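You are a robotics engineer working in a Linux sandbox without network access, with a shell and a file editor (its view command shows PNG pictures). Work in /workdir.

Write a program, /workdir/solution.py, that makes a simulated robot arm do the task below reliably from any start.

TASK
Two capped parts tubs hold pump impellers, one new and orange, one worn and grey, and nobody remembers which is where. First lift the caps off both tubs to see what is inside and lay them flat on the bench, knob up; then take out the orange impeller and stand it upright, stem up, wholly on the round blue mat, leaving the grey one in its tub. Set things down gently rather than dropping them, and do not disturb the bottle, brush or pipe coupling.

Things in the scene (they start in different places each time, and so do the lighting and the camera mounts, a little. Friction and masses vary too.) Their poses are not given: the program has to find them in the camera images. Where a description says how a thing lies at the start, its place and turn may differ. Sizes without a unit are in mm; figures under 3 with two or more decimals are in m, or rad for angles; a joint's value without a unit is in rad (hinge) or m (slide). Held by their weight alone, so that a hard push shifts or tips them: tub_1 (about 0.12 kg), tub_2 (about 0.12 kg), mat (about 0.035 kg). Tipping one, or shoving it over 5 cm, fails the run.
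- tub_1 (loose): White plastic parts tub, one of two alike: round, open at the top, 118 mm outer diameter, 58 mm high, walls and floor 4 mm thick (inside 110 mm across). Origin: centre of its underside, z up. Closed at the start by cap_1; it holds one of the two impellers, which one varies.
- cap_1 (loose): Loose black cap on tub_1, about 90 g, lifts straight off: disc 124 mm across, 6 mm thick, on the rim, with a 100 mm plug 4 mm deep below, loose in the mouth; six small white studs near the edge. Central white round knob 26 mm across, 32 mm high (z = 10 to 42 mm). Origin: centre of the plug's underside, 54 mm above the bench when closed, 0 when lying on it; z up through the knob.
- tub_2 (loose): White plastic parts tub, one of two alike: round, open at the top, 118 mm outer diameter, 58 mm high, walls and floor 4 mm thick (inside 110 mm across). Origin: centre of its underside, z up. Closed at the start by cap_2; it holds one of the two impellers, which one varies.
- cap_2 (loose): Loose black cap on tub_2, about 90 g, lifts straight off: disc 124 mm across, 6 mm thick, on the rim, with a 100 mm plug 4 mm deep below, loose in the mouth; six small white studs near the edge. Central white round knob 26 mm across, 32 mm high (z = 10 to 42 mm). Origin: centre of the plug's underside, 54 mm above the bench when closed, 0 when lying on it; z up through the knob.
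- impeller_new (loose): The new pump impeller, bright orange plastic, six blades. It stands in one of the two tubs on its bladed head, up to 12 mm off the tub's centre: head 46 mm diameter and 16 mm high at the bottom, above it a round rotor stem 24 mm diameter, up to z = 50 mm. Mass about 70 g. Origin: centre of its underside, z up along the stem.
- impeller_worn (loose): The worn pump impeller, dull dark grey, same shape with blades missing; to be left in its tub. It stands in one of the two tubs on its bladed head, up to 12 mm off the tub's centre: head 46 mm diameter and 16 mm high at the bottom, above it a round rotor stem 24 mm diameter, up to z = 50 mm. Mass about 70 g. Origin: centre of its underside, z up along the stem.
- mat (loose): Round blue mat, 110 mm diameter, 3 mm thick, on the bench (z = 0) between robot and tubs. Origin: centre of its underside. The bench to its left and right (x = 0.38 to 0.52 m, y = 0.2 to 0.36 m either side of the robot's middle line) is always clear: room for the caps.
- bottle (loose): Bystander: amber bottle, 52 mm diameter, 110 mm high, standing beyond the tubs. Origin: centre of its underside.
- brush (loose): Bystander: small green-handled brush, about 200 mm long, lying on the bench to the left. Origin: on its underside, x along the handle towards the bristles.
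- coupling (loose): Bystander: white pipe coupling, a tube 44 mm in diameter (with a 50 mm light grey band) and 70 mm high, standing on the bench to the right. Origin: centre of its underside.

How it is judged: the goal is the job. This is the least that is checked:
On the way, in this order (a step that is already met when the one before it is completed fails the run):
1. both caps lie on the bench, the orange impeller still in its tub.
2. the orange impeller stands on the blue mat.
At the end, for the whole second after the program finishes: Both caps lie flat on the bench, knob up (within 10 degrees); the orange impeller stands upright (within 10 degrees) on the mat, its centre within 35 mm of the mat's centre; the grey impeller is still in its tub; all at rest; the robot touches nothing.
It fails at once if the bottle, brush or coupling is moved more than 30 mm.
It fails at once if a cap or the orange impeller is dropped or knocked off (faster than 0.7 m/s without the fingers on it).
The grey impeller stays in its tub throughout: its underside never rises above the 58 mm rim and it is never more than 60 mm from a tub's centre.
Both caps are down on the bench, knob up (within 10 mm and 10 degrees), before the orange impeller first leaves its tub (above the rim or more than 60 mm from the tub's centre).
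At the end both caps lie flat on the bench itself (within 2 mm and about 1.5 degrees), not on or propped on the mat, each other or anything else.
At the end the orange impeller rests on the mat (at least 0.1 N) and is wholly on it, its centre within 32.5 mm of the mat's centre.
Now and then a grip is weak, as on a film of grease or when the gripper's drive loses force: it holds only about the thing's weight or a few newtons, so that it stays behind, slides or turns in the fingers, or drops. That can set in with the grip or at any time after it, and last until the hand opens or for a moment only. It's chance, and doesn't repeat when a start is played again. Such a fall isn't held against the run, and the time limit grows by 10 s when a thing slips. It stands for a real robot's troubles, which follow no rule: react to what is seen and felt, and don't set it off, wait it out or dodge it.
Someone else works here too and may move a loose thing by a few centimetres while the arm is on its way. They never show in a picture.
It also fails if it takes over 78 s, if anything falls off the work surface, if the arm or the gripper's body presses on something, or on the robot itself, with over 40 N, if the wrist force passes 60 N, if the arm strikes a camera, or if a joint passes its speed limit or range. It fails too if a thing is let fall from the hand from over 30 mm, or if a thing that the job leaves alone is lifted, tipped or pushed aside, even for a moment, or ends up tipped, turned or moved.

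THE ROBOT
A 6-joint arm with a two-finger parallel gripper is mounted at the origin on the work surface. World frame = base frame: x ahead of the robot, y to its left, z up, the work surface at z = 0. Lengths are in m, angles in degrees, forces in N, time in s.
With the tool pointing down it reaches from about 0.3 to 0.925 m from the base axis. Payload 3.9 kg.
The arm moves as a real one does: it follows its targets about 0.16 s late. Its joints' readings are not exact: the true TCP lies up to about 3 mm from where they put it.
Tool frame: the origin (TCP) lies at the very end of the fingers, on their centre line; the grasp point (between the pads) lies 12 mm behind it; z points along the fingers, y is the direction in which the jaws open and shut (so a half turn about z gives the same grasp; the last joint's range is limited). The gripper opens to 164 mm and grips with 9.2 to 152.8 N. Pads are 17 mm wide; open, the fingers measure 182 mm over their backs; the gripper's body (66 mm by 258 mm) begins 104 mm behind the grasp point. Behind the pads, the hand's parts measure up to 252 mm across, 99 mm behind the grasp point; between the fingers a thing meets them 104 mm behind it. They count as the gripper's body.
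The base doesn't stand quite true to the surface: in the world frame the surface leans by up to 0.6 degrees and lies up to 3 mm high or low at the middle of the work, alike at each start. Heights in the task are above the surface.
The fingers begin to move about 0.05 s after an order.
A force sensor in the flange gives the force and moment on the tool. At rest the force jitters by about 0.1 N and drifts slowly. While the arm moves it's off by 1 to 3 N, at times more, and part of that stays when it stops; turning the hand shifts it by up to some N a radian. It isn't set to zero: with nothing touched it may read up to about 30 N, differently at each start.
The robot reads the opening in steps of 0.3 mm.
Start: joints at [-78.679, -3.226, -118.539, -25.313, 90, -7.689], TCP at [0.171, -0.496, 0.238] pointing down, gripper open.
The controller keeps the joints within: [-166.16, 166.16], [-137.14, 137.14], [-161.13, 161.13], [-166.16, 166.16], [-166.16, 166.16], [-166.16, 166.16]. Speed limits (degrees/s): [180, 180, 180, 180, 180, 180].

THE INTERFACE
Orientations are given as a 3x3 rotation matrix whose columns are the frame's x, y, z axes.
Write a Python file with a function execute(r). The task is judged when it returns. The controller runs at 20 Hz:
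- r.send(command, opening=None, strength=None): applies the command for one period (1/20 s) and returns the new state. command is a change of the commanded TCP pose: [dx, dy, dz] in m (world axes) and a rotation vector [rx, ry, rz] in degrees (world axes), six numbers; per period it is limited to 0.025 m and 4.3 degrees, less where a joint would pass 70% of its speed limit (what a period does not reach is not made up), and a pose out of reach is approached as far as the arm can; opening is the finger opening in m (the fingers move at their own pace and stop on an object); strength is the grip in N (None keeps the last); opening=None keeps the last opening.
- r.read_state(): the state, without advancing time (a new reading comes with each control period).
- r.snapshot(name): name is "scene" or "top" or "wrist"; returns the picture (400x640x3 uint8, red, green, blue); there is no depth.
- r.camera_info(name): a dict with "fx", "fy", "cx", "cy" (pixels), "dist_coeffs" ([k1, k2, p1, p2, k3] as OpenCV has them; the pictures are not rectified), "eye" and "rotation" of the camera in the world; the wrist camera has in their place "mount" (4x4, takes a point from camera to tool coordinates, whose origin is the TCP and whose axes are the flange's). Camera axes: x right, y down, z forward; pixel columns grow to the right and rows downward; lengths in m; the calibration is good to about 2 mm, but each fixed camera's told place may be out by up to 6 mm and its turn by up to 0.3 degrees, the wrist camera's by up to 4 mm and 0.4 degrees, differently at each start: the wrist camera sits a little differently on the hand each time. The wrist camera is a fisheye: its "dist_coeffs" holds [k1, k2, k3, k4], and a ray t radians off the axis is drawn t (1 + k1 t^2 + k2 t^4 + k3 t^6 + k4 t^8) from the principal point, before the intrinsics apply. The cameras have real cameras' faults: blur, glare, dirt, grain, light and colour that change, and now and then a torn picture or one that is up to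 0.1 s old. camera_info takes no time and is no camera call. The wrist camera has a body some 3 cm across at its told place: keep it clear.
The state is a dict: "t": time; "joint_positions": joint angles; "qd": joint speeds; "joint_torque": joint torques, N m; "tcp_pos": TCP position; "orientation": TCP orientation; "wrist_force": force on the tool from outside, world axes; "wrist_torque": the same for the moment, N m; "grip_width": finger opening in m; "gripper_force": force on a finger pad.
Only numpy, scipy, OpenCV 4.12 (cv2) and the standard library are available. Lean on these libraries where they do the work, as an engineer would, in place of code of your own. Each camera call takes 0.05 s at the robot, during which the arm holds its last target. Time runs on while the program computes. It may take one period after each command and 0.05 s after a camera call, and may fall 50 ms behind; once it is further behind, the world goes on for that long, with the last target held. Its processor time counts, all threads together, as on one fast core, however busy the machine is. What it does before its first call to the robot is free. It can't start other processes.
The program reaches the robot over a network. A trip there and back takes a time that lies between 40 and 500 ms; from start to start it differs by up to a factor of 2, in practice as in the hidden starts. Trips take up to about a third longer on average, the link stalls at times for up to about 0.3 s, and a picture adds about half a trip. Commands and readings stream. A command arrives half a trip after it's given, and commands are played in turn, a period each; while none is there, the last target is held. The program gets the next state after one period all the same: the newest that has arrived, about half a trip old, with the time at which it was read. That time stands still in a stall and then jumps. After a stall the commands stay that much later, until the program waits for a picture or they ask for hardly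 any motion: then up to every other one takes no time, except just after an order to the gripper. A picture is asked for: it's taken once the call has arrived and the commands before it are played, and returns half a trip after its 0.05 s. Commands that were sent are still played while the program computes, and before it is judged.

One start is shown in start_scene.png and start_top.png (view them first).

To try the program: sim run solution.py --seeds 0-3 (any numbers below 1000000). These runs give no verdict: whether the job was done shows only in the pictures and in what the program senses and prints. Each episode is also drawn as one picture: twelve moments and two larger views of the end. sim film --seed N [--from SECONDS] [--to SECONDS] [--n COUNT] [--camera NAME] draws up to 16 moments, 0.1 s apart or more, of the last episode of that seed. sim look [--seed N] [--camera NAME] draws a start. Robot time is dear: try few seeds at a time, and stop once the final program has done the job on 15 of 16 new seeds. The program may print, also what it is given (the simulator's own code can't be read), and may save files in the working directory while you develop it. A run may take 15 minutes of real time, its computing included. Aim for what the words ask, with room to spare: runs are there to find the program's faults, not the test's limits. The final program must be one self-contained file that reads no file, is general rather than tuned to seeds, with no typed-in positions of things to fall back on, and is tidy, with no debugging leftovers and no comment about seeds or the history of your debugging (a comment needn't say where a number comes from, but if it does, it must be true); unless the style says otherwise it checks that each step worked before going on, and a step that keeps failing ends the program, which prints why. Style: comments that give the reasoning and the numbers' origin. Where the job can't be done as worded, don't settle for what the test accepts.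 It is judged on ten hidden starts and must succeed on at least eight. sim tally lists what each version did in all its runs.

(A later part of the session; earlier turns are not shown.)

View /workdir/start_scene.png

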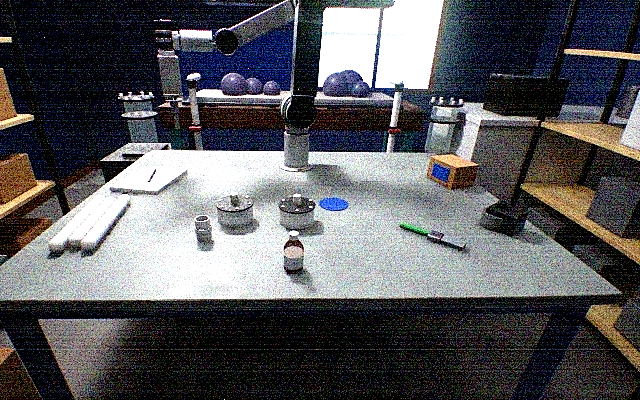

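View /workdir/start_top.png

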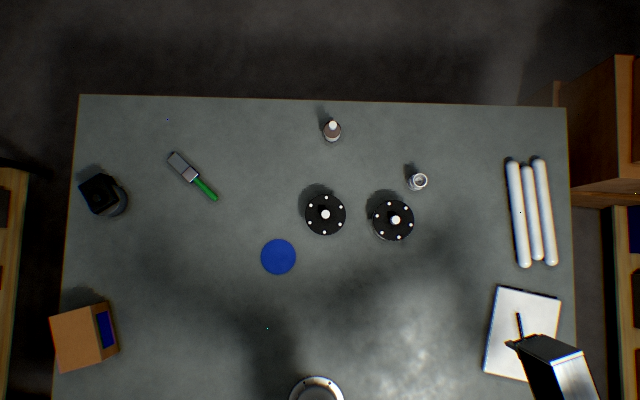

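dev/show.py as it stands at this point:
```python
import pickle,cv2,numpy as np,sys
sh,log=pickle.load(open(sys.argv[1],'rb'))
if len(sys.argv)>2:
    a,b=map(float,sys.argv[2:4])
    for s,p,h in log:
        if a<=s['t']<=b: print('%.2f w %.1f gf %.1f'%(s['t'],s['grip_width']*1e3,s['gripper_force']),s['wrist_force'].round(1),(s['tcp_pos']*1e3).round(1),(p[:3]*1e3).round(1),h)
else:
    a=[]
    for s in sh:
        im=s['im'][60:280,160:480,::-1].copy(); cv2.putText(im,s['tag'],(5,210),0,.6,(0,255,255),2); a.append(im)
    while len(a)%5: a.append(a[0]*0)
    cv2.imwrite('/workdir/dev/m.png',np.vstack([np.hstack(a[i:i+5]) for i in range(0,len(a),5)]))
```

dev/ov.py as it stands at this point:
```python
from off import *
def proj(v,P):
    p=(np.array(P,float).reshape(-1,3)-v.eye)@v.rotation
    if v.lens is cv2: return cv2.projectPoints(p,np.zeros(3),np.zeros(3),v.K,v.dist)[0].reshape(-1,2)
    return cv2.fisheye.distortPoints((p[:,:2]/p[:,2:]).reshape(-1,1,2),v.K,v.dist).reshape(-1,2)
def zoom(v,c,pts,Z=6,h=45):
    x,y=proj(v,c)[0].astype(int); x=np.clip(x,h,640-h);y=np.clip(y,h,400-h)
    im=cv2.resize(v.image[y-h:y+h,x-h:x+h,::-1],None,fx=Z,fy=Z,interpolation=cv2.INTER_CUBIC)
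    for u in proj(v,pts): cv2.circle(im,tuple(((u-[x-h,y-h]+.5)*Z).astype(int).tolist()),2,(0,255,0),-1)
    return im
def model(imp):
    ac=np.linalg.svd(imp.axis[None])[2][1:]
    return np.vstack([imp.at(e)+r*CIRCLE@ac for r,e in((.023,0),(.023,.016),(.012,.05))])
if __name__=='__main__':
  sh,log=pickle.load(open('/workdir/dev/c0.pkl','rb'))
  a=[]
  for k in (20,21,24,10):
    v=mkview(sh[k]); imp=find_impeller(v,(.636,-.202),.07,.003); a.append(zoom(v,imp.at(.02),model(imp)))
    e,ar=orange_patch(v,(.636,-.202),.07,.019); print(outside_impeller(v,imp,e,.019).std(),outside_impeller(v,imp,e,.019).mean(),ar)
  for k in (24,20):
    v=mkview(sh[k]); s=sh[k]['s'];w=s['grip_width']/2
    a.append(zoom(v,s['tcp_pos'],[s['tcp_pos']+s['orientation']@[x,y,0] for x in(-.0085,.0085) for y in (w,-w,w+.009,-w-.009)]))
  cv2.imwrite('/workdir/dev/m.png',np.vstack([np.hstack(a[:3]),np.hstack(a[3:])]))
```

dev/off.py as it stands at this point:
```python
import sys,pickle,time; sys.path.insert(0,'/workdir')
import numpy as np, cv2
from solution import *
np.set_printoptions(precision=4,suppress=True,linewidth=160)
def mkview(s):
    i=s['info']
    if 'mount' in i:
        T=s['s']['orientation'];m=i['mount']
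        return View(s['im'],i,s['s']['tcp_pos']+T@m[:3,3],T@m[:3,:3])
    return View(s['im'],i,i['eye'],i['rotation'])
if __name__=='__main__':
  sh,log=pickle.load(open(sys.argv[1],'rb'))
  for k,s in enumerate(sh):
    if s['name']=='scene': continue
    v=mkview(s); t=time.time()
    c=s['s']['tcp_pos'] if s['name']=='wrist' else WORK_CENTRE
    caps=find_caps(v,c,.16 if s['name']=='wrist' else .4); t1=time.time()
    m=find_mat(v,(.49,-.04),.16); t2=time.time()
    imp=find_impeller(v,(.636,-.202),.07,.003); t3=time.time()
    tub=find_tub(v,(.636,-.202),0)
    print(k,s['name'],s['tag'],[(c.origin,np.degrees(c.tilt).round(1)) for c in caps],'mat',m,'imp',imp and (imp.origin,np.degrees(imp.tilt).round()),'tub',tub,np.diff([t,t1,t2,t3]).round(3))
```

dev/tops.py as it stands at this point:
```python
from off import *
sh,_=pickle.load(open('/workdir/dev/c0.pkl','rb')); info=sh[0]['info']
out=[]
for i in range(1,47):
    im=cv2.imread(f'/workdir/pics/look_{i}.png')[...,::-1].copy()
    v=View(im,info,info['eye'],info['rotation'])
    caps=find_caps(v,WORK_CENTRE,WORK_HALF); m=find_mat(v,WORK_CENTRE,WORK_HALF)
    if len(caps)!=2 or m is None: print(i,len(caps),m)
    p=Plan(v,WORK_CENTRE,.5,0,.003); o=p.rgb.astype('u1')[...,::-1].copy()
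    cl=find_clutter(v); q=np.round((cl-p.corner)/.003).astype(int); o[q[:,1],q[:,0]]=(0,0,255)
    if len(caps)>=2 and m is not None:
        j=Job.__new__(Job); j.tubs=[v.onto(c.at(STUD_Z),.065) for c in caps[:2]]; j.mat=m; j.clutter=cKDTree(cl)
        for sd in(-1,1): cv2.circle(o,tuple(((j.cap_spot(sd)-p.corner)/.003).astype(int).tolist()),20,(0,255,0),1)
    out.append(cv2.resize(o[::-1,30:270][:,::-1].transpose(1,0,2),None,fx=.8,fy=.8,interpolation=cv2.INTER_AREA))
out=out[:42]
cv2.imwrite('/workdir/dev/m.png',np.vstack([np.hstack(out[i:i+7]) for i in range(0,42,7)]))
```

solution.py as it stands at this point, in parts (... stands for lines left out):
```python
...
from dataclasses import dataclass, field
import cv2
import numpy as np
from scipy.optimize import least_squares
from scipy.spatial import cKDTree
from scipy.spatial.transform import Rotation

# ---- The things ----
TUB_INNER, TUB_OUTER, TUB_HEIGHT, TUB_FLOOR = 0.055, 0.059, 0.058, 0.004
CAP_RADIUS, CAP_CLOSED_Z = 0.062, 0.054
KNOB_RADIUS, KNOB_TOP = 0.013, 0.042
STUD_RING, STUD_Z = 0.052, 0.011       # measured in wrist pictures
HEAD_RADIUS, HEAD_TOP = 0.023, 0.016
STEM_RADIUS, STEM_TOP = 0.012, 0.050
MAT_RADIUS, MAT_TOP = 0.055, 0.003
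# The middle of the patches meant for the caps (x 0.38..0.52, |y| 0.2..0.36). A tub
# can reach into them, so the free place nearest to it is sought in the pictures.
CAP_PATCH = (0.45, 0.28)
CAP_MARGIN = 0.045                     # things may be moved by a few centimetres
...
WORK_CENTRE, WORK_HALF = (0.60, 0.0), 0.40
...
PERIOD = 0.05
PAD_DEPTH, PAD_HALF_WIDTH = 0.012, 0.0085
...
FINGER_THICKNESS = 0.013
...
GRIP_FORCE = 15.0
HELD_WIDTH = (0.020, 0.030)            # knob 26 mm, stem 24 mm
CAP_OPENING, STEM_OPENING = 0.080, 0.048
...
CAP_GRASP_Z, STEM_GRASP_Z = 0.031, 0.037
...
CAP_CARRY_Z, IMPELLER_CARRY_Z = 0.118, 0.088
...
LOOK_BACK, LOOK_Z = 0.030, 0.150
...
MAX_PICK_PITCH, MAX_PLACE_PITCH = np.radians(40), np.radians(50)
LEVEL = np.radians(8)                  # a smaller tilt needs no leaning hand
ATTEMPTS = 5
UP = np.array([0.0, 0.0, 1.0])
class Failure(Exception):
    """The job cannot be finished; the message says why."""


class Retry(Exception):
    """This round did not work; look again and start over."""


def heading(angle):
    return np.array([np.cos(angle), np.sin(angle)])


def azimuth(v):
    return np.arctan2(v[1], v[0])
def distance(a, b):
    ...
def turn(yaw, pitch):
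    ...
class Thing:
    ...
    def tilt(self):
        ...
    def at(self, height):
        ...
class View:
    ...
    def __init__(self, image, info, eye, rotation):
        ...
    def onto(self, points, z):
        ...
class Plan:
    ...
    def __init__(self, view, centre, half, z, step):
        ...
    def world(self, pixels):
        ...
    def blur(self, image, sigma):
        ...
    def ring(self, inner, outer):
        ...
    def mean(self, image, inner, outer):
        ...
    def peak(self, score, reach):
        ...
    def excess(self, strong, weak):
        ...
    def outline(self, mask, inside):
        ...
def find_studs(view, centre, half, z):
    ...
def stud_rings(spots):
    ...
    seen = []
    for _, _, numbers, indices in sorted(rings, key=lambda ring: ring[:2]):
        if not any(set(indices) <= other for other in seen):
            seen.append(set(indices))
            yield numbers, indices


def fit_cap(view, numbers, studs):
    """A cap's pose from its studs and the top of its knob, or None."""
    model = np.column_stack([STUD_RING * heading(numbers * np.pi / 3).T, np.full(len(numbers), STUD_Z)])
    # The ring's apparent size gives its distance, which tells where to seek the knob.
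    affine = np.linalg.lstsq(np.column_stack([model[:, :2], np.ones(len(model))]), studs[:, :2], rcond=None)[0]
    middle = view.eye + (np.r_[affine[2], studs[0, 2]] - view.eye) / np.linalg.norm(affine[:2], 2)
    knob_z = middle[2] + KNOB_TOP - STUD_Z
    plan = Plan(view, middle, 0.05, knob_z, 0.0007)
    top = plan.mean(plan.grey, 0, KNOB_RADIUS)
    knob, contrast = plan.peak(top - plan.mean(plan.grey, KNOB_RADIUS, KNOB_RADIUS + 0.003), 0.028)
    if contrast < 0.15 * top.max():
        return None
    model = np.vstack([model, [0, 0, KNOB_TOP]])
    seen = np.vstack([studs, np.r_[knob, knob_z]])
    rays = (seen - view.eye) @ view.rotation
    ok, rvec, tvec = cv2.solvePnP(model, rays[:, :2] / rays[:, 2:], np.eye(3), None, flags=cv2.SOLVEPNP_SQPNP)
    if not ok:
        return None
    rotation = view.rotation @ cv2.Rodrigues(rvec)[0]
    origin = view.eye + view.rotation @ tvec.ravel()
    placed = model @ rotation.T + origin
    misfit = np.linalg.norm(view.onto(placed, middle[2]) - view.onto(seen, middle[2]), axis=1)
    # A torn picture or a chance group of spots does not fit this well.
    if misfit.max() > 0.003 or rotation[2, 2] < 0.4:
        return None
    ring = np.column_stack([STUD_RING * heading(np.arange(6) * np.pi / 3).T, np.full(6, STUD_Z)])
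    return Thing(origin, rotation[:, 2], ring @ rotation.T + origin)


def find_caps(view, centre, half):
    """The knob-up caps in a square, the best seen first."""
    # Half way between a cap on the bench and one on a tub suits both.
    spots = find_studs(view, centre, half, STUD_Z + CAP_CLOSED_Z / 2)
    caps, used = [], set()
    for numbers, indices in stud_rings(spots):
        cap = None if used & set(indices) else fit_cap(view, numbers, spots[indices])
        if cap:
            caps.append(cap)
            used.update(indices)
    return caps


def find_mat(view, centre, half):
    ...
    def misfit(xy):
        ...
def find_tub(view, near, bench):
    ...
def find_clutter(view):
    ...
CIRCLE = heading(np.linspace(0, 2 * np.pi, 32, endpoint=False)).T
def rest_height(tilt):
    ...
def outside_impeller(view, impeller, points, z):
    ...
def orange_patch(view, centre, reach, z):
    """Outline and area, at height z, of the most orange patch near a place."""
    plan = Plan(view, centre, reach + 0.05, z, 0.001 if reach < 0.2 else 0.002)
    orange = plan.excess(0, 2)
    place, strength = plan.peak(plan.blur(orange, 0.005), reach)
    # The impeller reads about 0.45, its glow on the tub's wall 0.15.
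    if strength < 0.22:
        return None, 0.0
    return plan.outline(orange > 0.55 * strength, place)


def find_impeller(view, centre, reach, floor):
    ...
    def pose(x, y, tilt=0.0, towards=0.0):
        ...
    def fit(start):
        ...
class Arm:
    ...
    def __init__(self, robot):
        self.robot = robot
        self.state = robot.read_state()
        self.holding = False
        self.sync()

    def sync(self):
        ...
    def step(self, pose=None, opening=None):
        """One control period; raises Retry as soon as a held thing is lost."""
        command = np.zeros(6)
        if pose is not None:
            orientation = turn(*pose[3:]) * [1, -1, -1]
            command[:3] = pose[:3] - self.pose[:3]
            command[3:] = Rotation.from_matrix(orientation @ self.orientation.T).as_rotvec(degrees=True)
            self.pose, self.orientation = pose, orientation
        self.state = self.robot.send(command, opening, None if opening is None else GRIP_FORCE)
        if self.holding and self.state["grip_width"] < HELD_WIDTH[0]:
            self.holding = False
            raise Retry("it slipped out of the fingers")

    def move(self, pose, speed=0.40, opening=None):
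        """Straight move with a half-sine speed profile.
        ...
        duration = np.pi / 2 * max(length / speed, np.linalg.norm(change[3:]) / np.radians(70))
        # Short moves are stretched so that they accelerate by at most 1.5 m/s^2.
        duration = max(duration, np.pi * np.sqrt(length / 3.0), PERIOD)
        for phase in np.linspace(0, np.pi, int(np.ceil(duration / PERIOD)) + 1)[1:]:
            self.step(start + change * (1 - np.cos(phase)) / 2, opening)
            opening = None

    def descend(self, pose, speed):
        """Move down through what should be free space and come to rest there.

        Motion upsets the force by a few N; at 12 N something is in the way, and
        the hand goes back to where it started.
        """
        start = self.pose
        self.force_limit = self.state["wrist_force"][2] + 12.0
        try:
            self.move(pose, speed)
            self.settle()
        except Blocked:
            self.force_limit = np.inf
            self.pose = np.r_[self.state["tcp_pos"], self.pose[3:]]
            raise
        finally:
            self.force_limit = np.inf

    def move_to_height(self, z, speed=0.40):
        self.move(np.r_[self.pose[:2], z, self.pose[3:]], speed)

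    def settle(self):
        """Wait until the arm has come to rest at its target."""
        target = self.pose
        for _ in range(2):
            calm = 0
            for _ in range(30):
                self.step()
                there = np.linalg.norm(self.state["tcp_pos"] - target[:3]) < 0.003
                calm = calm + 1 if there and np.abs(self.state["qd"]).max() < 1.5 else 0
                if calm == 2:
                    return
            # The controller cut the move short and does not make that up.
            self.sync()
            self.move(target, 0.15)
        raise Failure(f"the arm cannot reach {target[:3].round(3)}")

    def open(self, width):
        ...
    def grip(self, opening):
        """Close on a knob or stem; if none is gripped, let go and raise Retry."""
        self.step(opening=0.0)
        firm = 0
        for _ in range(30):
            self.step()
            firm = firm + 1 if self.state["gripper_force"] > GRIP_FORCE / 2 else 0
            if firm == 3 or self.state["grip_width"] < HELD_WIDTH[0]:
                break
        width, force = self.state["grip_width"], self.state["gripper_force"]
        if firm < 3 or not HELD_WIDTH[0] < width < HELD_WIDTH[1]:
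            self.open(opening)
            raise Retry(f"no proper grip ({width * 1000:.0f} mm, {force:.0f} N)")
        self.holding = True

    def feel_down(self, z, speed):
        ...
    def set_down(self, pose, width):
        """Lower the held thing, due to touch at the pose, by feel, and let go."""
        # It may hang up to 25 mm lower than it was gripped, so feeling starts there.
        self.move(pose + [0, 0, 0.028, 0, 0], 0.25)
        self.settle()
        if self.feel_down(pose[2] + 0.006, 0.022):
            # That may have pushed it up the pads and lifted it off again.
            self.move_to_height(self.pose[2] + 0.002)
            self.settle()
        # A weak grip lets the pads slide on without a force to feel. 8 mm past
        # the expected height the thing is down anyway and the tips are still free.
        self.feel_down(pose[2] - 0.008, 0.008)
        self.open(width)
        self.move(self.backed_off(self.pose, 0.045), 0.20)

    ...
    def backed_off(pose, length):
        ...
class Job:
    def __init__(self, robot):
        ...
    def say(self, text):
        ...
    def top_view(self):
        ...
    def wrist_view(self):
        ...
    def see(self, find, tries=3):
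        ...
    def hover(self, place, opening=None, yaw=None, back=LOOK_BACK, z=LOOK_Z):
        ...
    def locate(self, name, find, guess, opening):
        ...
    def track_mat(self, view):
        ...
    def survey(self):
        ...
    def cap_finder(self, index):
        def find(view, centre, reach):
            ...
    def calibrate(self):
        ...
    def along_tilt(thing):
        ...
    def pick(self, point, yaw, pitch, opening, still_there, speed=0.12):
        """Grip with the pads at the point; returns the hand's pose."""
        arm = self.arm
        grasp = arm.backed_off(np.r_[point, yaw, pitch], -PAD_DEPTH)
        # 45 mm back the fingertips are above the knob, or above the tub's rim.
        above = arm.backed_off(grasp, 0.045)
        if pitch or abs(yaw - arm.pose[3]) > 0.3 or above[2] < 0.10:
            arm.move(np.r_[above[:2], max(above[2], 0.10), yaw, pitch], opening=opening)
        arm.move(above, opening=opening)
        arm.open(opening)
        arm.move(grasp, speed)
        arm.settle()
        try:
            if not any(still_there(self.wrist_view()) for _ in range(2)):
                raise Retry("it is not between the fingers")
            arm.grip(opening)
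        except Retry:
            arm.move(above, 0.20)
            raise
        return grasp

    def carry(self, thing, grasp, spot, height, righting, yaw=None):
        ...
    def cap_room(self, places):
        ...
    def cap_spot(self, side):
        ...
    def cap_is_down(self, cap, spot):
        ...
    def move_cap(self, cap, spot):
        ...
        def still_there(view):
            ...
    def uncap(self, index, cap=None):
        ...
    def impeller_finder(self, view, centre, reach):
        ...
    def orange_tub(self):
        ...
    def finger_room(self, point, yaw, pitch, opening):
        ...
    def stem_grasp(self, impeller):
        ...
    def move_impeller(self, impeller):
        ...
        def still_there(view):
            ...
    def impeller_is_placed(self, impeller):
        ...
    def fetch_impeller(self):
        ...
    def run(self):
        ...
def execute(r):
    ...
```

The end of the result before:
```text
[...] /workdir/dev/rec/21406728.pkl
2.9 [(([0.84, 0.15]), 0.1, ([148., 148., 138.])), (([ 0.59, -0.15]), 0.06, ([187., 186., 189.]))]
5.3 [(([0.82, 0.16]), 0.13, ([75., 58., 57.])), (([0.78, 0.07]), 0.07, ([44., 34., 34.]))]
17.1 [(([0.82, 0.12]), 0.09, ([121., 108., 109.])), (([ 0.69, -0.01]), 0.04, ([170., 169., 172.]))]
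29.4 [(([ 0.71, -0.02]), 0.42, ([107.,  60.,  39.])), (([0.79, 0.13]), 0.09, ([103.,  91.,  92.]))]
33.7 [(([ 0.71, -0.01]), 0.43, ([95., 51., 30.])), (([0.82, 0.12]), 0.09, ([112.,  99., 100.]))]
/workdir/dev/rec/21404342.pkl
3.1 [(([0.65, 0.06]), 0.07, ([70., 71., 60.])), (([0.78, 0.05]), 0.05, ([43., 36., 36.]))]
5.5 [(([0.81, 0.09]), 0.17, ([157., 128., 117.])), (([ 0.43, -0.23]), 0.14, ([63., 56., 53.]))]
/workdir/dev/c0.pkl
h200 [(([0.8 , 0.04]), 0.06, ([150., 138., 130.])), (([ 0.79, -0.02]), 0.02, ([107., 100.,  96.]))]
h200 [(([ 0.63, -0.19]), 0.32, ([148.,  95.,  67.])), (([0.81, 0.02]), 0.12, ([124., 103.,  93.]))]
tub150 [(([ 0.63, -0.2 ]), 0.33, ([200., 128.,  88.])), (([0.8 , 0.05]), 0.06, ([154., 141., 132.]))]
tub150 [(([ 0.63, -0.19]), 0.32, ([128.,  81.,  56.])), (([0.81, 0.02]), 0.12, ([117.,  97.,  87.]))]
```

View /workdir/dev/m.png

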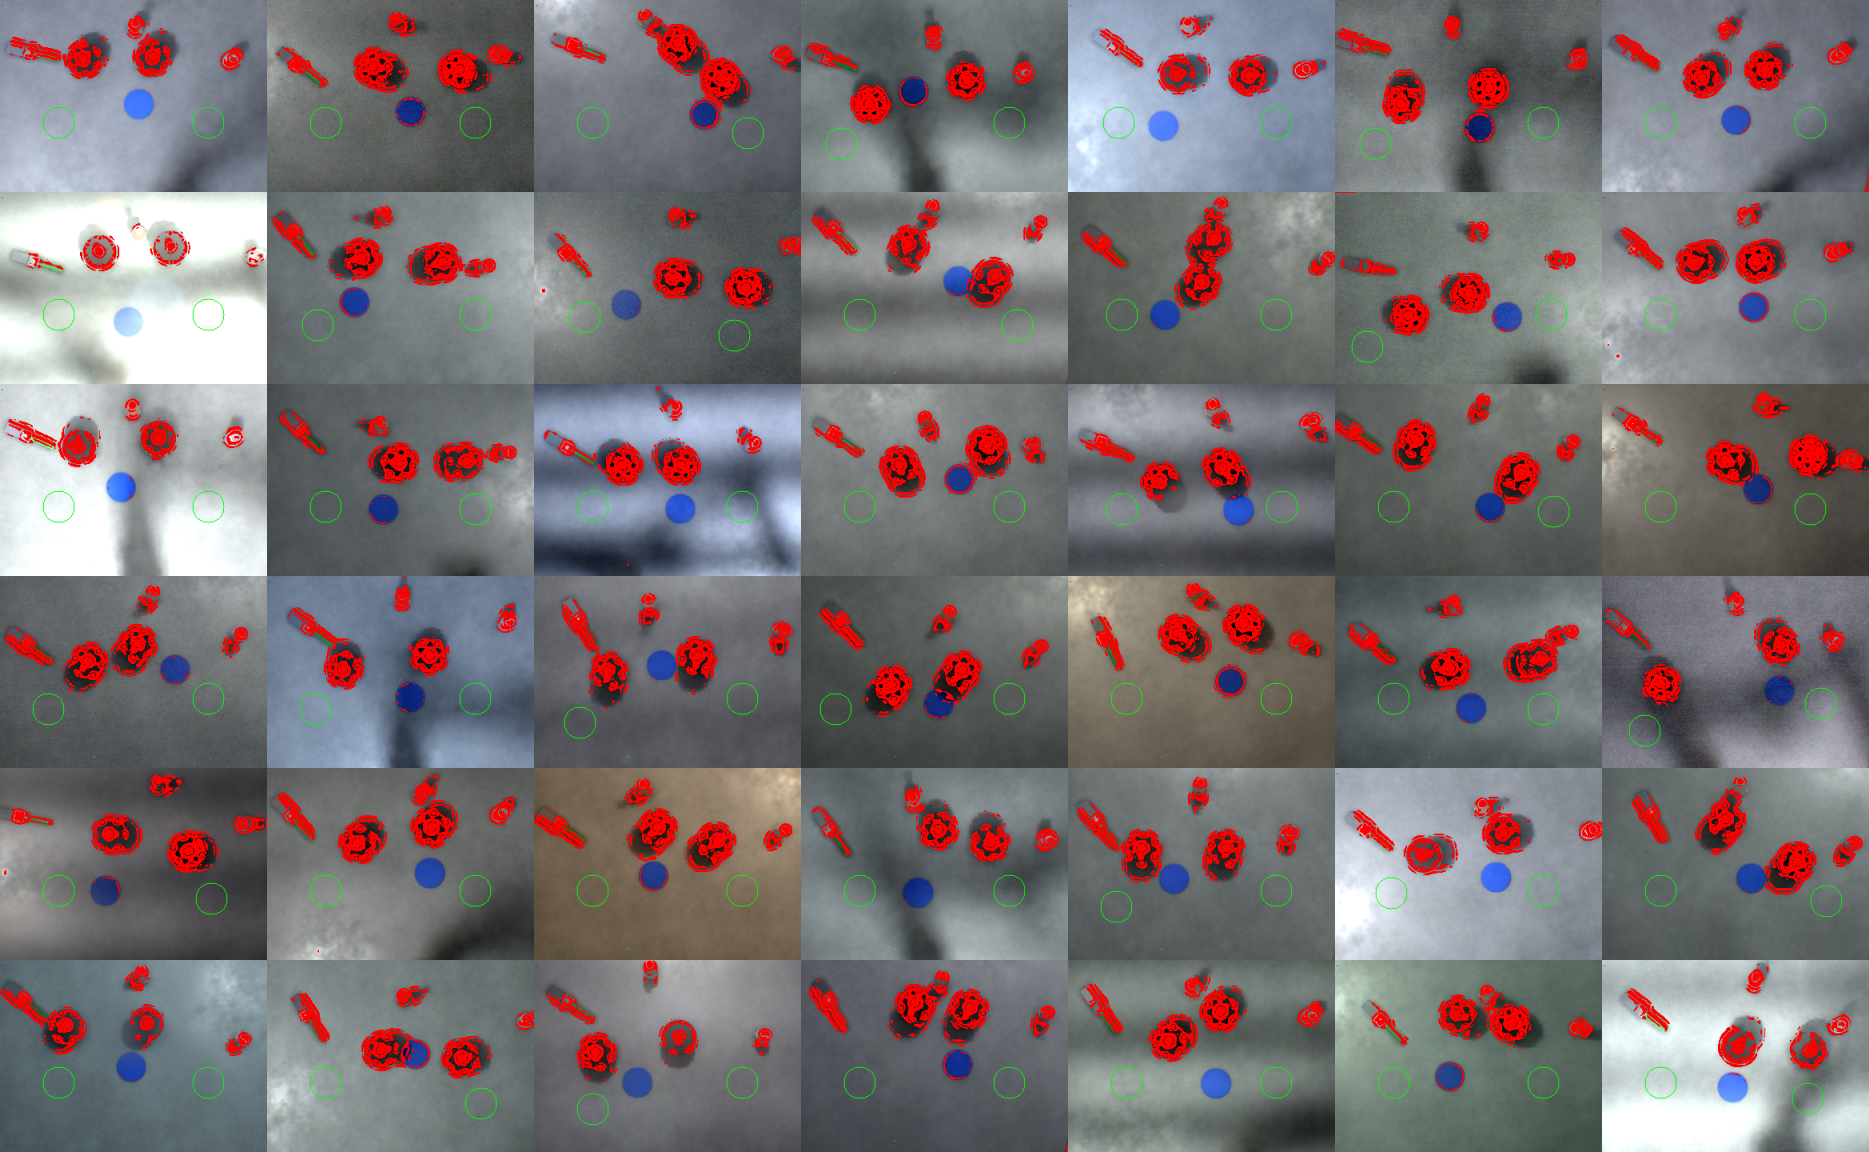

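```bash
cd /workdir; python3 - <<'E'
s=open('solution.py').read()
def rep(a,b):
    global s
    assert s.count(a)==1,a
    s=s.replace(a,b)
a=s.index('    def descend(');b=s.index('    def move_to_height(')
s=s[:a]+'''    def descend(self, pose, speed):
        """Move down through what should be free space, and come to rest there."""
        start = self.pose
        # Motion upsets the force by a few N; at 12 N something is in the way.
        self.force_limit = self.state["wrist_force"][2] + 12.0
        try:
            self.move(pose, speed)
            self.settle()
        except Blocked:
            self.force_limit = np.inf
            # Back up at once, without the gentle start of an ordinary move.
            periods = int(np.linalg.norm((start - self.pose)[:3]) / 0.015) + 1
            for back in np.linspace(self.pose, start, periods + 1)[1:]:
                self.step(back)
            if self.holding:
                raise Failure("something is in the way where the held thing should go") from None
            raise Retry("the fingers met something on the way down") from None
        finally:
            self.force_limit = np.inf

'''+s[b:]
rep('''def heading(angle):''','''class Blocked(Exception):
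    """The hand has met something unexpected."""


def heading(angle):''')
rep('''        self.holding = False
        self.sync()''','''        self.holding = False
        self.force_limit = np.inf
        self.sync()''')
rep('''            raise Retry("it slipped out of the fingers")
''','''            raise Retry("it slipped out of the fingers")
        if self.state["wrist_force"][2] > self.force_limit:
            raise Blocked
''')
rep('''        self.move(pose + [0, 0, 0.028, 0, 0], 0.25)
        self.settle()
''','''        self.descend(pose + [0, 0, 0.028, 0, 0], 0.20)
''')
rep('''        arm.move(grasp, speed)
        arm.settle()
''','''        arm.descend(grasp, speed)
''')
rep('''        firm = 0
        for _ in range(30):
            self.step()
            firm = firm + 1 if self.state["gripper_force"] > GRIP_FORCE / 2 else 0
            if firm == 3 or self.state["grip_width"] < HELD_WIDTH[0]:
                break
        width, force = self.state["grip_width"], self.state["gripper_force"]
        if firm < 3 or not HELD_WIDTH[0] < width < HELD_WIDTH[1]:''','''        closed = set()                     # times of readings with the jaws on the thing
        for _ in range(40):
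            self.step()
            width, force = self.state["grip_width"], self.state["gripper_force"]
            if force > 0.5 and width < HELD_WIDTH[1]:
                closed.add(self.state["t"])
            if len(closed) == 3 or width < HELD_WIDTH[0]:
                break
        if force < GRIP_FORCE / 2 or not HELD_WIDTH[0] < width < HELD_WIDTH[1]:''')
rep('''    # The impeller reads about 0.45, its glow on the tub's wall 0.15.
    if strength < 0.22:''','''    # The impeller was measured at 0.3 to 0.45; half of that leaves room for glare.
    if strength < 0.15:''')
rep("    return plan.outline(orange > 0.55 * strength, place)","    return plan.outline(orange > 0.55 * strength, place)")
open('solution.py','w').write(s)
E
cat > dev/stageA.py <<'E'
exec(open('/workdir/dev/rec.py').read(),globals())
# staging: first cap is leant on its tub; impeller is laid on its side on the bench
def hook(job):
    mc,mi=job.move_cap,job.move_impeller; arm=job.arm; done=set()
    def move_cap(cap,spot):
        if 'c' in done: return mc(cap,spot)
        done.add('c')
        g=job.pick(cap.at(CAP_GRASP_Z),arm.pose[3],0,CAP_OPENING,lambda v:True)
        arm.move_to_height(.15)
        d=spot-cap.origin[:2]; d/=np.linalg.norm(d); yaw=azimuth(-d); th=np.radians(33)
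        o=np.r_[cap.origin[:2]+d*.098,job.bench+.0305]
        pose=np.r_[o+turn(yaw,-th)@[0,0,.019],yaw,-th]
        arm.move(pose+[0,0,.07,0,0]); arm.set_down(pose-[0,0,.002,0,0],.06); raise Retry('staged')
    def move_imp(imp):
        if 'i' in done: return mi(imp)
        done.add('i')
        p,yaw,_,op,_,_=job.stem_grasp(imp)
        job.pick(p,yaw,0,op,lambda v:True); arm.move_to_height(.13)
        xy=job.mat+[0,-np.sign(job.mat[1])*.11]
        pose=np.r_[xy,job.bench+.032,np.sign(job.mat[1])*np.radians(60),np.radians(-62)]
        arm.move(pose+[0,0,.09,0,0]); arm.set_down(pose,.05); raise Retry('staged')
    job.move_cap,job.move_impeller=move_cap,move_imp
E
sim run dev/stageA.py --seeds 7
```

```text
seed 7: ran (24.38 s, 0.07 s of it while the program computed)
  peaks (forces smoothed over 0.04 s; joint_speed as a share of its limit): {'wrist_N': 13.87, 'joint_speed': 0.48}
  printed:
      5.2 s     calibrate [ 0.6014 -0.2012  0.055 ] tilt 2.2 az -38 err [-0.0255  0.6009  1.0454] top [array([ 0.604 , -0.2038]), array([0.6512, 0.0065])]
     11.3 s     feel_down False z-limit -1.1
     12.4 s     feel_down True z-limit 11.7
     13.2 s  the right cap: staged
     22.8 s  STOPPED cannot find the right cap
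    /workdir/dev/rec/21436877.pkl 13
seed 7 drawn, picture: /workdir/pics/film_8_7.png
1 run
```

```bash
cd /workdir; python3 dev/show.py dev/rec/21436877.pkl
```

View /workdir/dev/m.png

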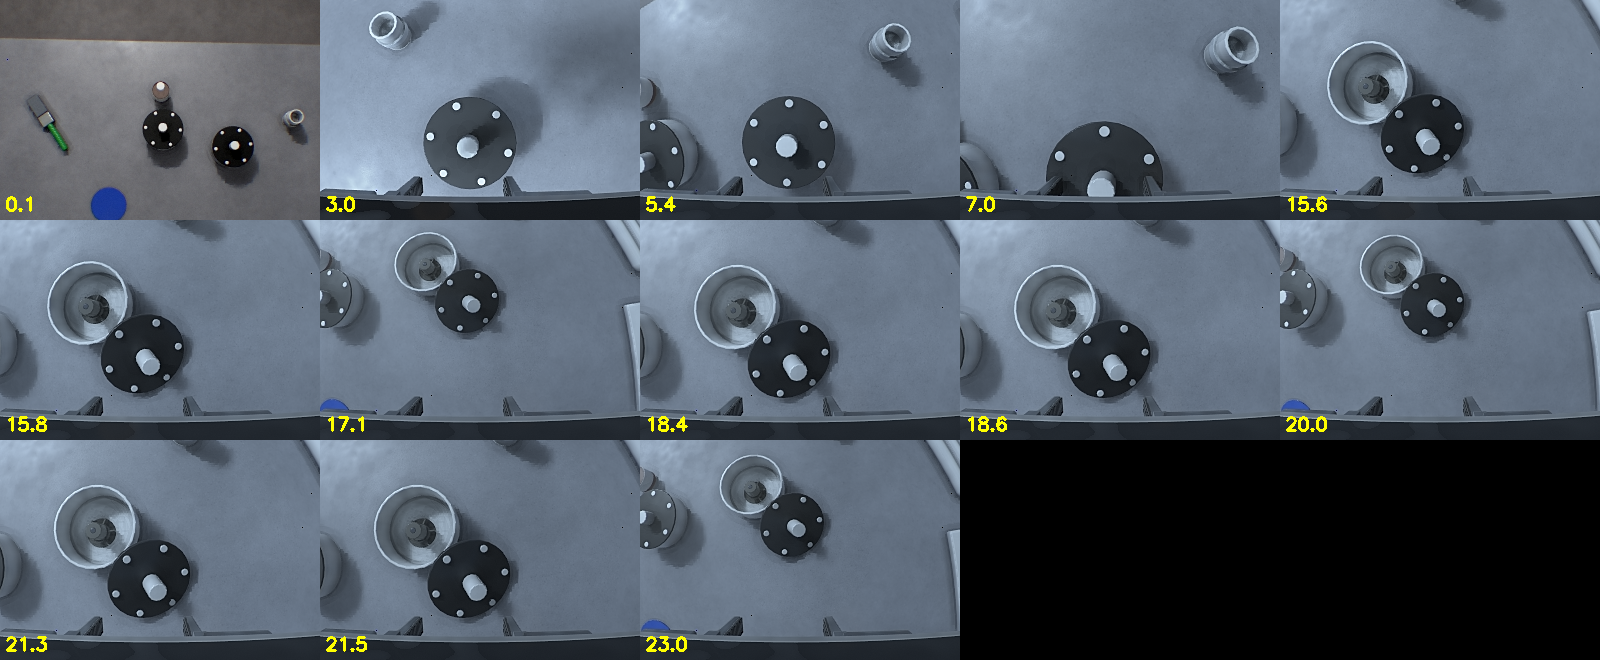

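```bash
cd /workdir; cat > dev/dbg.py <<'E'
from ov import *
import solution as S
sh,_=pickle.load(open('/workdir/dev/rec/21436877.pkl','rb'))
a=[]
for k in (4,6,7):
    v=mkview(sh[k]); sp=find_studs(v,(.52,-.26),.16,.038); print(k,len(sp))
    for n,i in stud_rings(sp): print('  ',n,i,fit_cap(v,n,sp[i]))
    a.append(zoom(v,(.52,-.26,.04),sp,h=55,Z=5))
cv2.imwrite('/workdir/dev/m.png',np.hstack(a))
E
sed -i 's/^    # A torn picture or a chance group/    print("mis",misfit,contrast,top.max(),np.degrees(np.arccos(rotation[2,2])),origin) #DBG\n&/' solution.py; python3 dev/dbg.py | cut -c1-250; sed -i '/#DBG/d' solution.py
```

View /workdir/dev/m.png

```text
4 7
mis [0.0016 0.0022 0.0016 0.0037 0.0027 0.0037 0.0042] 89.18354034423828 160.96268 14.9466450918795 [ 0.5005 -0.2327  0.0118]
   [0 1 2 3 4 5] [4 5 3 0 1 2] None
6 7
mis [0.001  0.0017 0.0009 0.0023 0.0015 0.0022 0.0014] 76.50130462646484 149.43976 14.377264360897929 [ 0.5027 -0.2346  0.0138]
   [0 1 2 3 4 5] [3 5 2 4 0 1] Thing(origin=array([ 0.5027, -0.2346,  0.0138]), axis=array([-0.2384, -0.0696,  0.9687]), studs=array([[ 0.4627, -0.1998,  0.0179],
       [ 0.452 , -0.2503,  0.0116],
       [ 0.4893, -0.2858,  0.0182],
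       [ 0.5374, -0.2709,  0.0311],
       [ 0.5482, -0.2204,  0.0374],
       [ 0.5108, -0.1849,  0.0308]]))
7 6
mis [0.0016 0.0024 0.0017 0.0039 0.003  0.0041 0.0052] 88.86254119873047 162.45934 15.133196402232612 [ 0.5    -0.2329  0.0106]
   [0 1 2 3 4 5] [5 4 1 0 3 2] None
```

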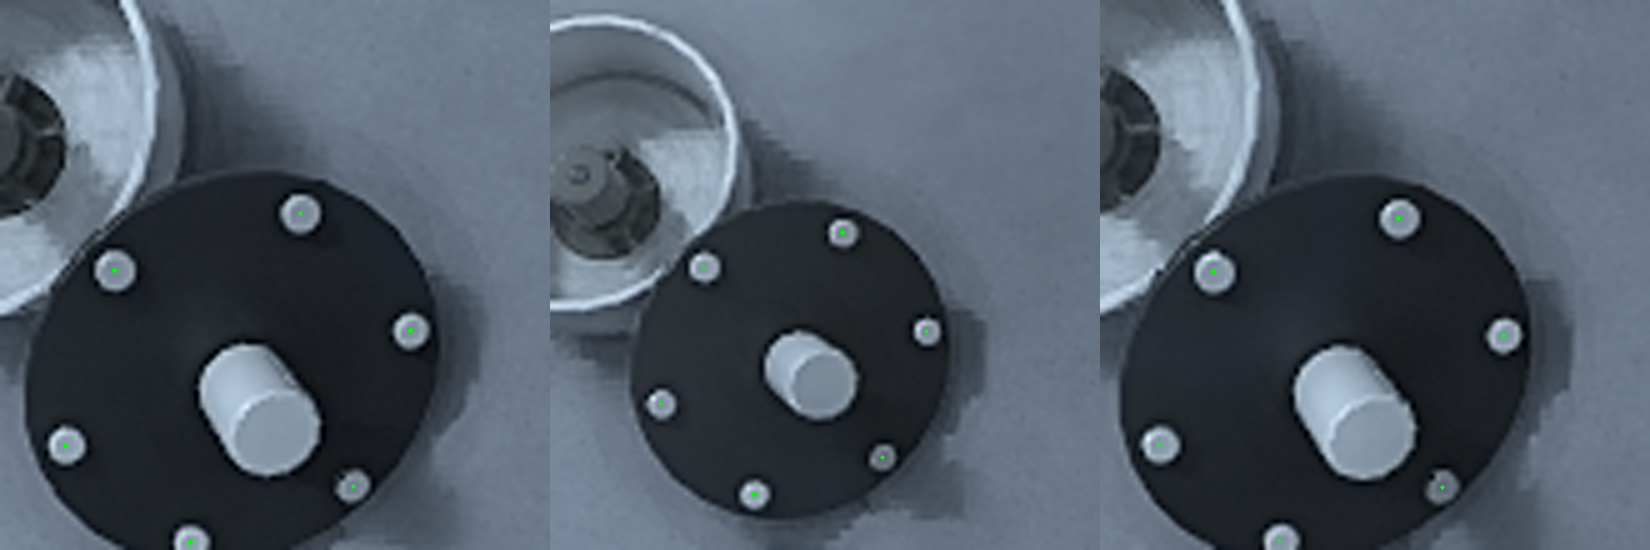

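```bash
cd /workdir; python3 - <<'E'
s=open('solution.py').read()
a=s.index('def fit_cap(');b=s.index('def find_caps(')
s=s[:a]+'''def shows_knob(view, cap):
    """Whether there is a bright knob on a dark disc where the pose puts it."""
    z = cap.at(STUD_Z)[2]
    plan = Plan(view, cap.origin, 0.09, z, 0.002)

    def brightness(points):
        pixels = (view.onto(points, z) - plan.corner) / plan.step
        return np.median(cv2.remap(plan.grey, pixels[None].astype(np.float32), None, cv2.INTER_LINEAR))

    # Both rings are drawn in from the studs' ring: to 8 mm and to 36 mm radius.
    spokes = cap.studs - cap.at(STUD_Z)
    return brightness(cap.at(KNOB_TOP) + 0.15 * spokes) > 1.2 * brightness(cap.at(STUD_Z) + 0.7 * spokes) + 5


def fit_cap(view, numbers, studs):
    """A cap's pose from its studs, or None if they are no cap."""
    ring = np.column_stack([STUD_RING * heading(np.arange(6) * np.pi / 3).T, np.zeros(6)])
    rays = (studs - view.eye) @ view.rotation
    problem = ring[numbers], rays[:, :2] / rays[:, 2:], np.eye(3), None
    fits = []
    # A flat pattern allows two poses, tilted either way about the line of sight.
    for rvec, tvec in zip(*cv2.solvePnPGeneric(*problem, flags=cv2.SOLVEPNP_IPPE)[1:3]):
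        rvec, tvec = cv2.solvePnPRefineLM(*problem, rvec, tvec)
        rotation = view.rotation @ cv2.Rodrigues(rvec)[0]
        middle, axis = view.eye + view.rotation @ tvec.ravel(), rotation[:, 2]
        cap = Thing(middle - STUD_Z * axis, axis, ring @ rotation.T + middle)
        misfit = np.linalg.norm(view.onto(cap.studs[numbers], studs[0, 2]) - studs[:, :2], axis=1).max()
        # A torn picture or a chance group of spots does not fit this well.
        if misfit < 0.002 and axis[2] > 0.4 and shows_knob(view, cap):
            fits.append((misfit, cap))
    return min(fits, key=lambda fit: fit[0])[1] if fits else None


'''+s[b:]
s=s.replace("KNOB_RADIUS, KNOB_TOP = 0.013, 0.042","KNOB_TOP = 0.042")
open('solution.py','w').write(s)
E
cat > dev/allcaps.py <<'E'
from off import *
import glob
for f in sys.argv[1:]:
    sh,_=pickle.load(open(f,'rb')); print(f)
    for s in sh:
        if s['name']=='scene' or s['s']['tcp_pos'][2]<.12: continue
        v=mkview(s); c=s['s']['tcp_pos'] if s['name']=='wrist' else WORK_CENTRE
        caps=find_caps(v,c,.16 if s['name']=='wrist' else .4)
        if caps: print(' ',s['name'],s['tag'],*[f'{c.origin} {np.degrees(c.tilt):.1f} az {np.degrees(azimuth(c.axis)):.0f} |' for c in caps])
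E
python3 dev/allcaps.py dev/rec/*.pkl dev/c0.pkl; python3 dev/tops.py
```

```text
dev/rec/21398652.pkl
  top 0.1 [ 0.672  -0.0559  0.0537] 1.3 az 11 | [0.6732 0.1867 0.0578] 1.3 az -30 |
  wrist 3.5 [ 0.6768 -0.0638  0.0563] 0.9 az -66 |
  wrist 5.9 [ 0.6728 -0.0626  0.0566] 1.1 az -24 |
  wrist 15.5 [ 0.446  -0.2918  0.0029] 1.3 az -57 |
  wrist 18.1 [0.6739 0.179  0.0571] 0.9 az -4 |
  wrist 21.8 [0.6724 0.1792 0.0575] 1.2 az -20 |
  wrist 31.4 [0.4423 0.2973 0.0045] 1.0 az -24 |
dev/rec/21403998.pkl
  top 0.1 [ 0.597  -0.0953  0.0496] 1.4 az 26 | [0.5158 0.2475 0.0534] 0.3 az -6 |
  wrist 3.1 [ 0.5991 -0.0961  0.0529] 1.3 az -25 |
  wrist 5.7 [ 0.6    -0.0951  0.053 ] 0.9 az -14 |
  wrist 15.4 [ 0.4465 -0.2957 -0.0004] 1.2 az -60 |
  wrist 18.1 [0.5175 0.2466 0.0547] 0.9 az -51 |
dev/rec/21404342.pkl
  top 0.1 [0.5197 0.2283 0.0575] 0.1 az 85 | [ 0.5726 -0.0741  0.0577] 3.4 az 28 |
  wrist 3.1 [ 0.5718 -0.0712  0.0589] 1.3 az -71 |
  wrist 5.5 [ 0.5724 -0.0726  0.0596] 1.4 az -77 |
  wrist 15.3 [ 0.4447 -0.2956  0.0056] 1.7 az -55 |
  wrist 17.9 [0.521  0.2287 0.0606] 1.1 az 6 |
dev/rec/21405715.pkl
  top 0.1 [ 0.598  -0.1622  0.0517] 0.6 az 85 | [0.6105 0.088  0.0541] 1.6 az -45 |
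  wrist 3.0 [ 0.5954 -0.1657  0.0545] 0.9 az -49 |
  wrist 5.4 [ 0.6    -0.1644  0.0548] 0.8 az -57 |
  wrist 14.7 [ 0.4479 -0.298   0.0012] 0.7 az -47 |
  wrist 16.9 [0.6127 0.0858 0.0554] 0.4 az -43 |
  wrist 26.0 [0.4486 0.2966 0.0023] 1.0 az -22 |
  wrist 39.8 [0.4497 0.2967 0.0028] 1.1 az -44 |
dev/rec/21406728.pkl
  top 0.1 [ 0.7057 -0.0105  0.0588] 0.8 az -25 | [ 0.585  -0.1629  0.059 ] 1.4 az 9 |
  wrist 2.9 [ 0.5823 -0.1595  0.0579] 0.9 az -76 |
  wrist 5.3 [ 0.5823 -0.1591  0.0579] 0.8 az -62 |
  wrist 14.8 [ 0.4461 -0.2947  0.0043] 0.8 az -76 |
  wrist 17.1 [ 0.703  -0.0077  0.0575] 0.9 az -47 |
  wrist 27.3 [0.4452 0.2961 0.0054] 1.5 az -34 |
dev/rec/21436877.pkl
  top 0.1 [ 0.6037 -0.2034  0.0558] 0.8 az -59 | [0.651  0.0065 0.0557] 0.3 az 169 |
  wrist 3.0 [ 0.6029 -0.2013  0.0567] 1.3 az -56 |
  wrist 5.4 [ 0.6018 -0.2007  0.0565] 1.3 az -50 |
  wrist 15.6 [ 0.5026 -0.2347  0.0291] 27.9 az -159 |
  wrist 15.8 [ 0.5026 -0.2346  0.029 ] 28.0 az -159 |
  wrist 18.4 [ 0.5027 -0.2347  0.0292] 28.1 az -160 |
  wrist 18.6 [ 0.5026 -0.2347  0.0294] 28.2 az -160 |
  wrist 20.0 [ 0.5024 -0.2339  0.0284] 28.0 az -159 |
  wrist 21.3 [ 0.5026 -0.2346  0.0291] 28.1 az -159 |
  wrist 21.5 [ 0.5026 -0.2347  0.0293] 28.2 az -160 |
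  wrist 23.0 [ 0.5024 -0.2339  0.0282] 27.8 az -158 |
dev/c0.pkl
  top start [ 0.6374 -0.2029  0.0581] 0.1 az 102 | [0.6471 0.0969 0.0608] 0.8 az -100 |
  wrist h200 [ 0.6262 -0.2048  0.055 ] 0.6 az -28 |
  top h200 [0.647  0.0969 0.0608] 0.6 az -90 |
  wrist h125 [ 0.6262 -0.205   0.0549] 0.6 az -79 |
  wrist after [ 0.4422 -0.2818  0.0019] 0.9 az -64 |
  wrist h200 [0.6362 0.0938 0.0557] 0.5 az -45 |
  top h200 [ 0.4529 -0.28    0.0077] 1.0 az -74 |
  wrist h125 [0.6368 0.0934 0.0542] 2.3 az -152 |
  wrist after [0.441  0.2806 0.0035] 0.5 az -34 |
  top mat [0.4519 0.2842 0.0075] 0.6 az -102 | [ 0.4528 -0.2809  0.0045] 0.9 az -70 |
```

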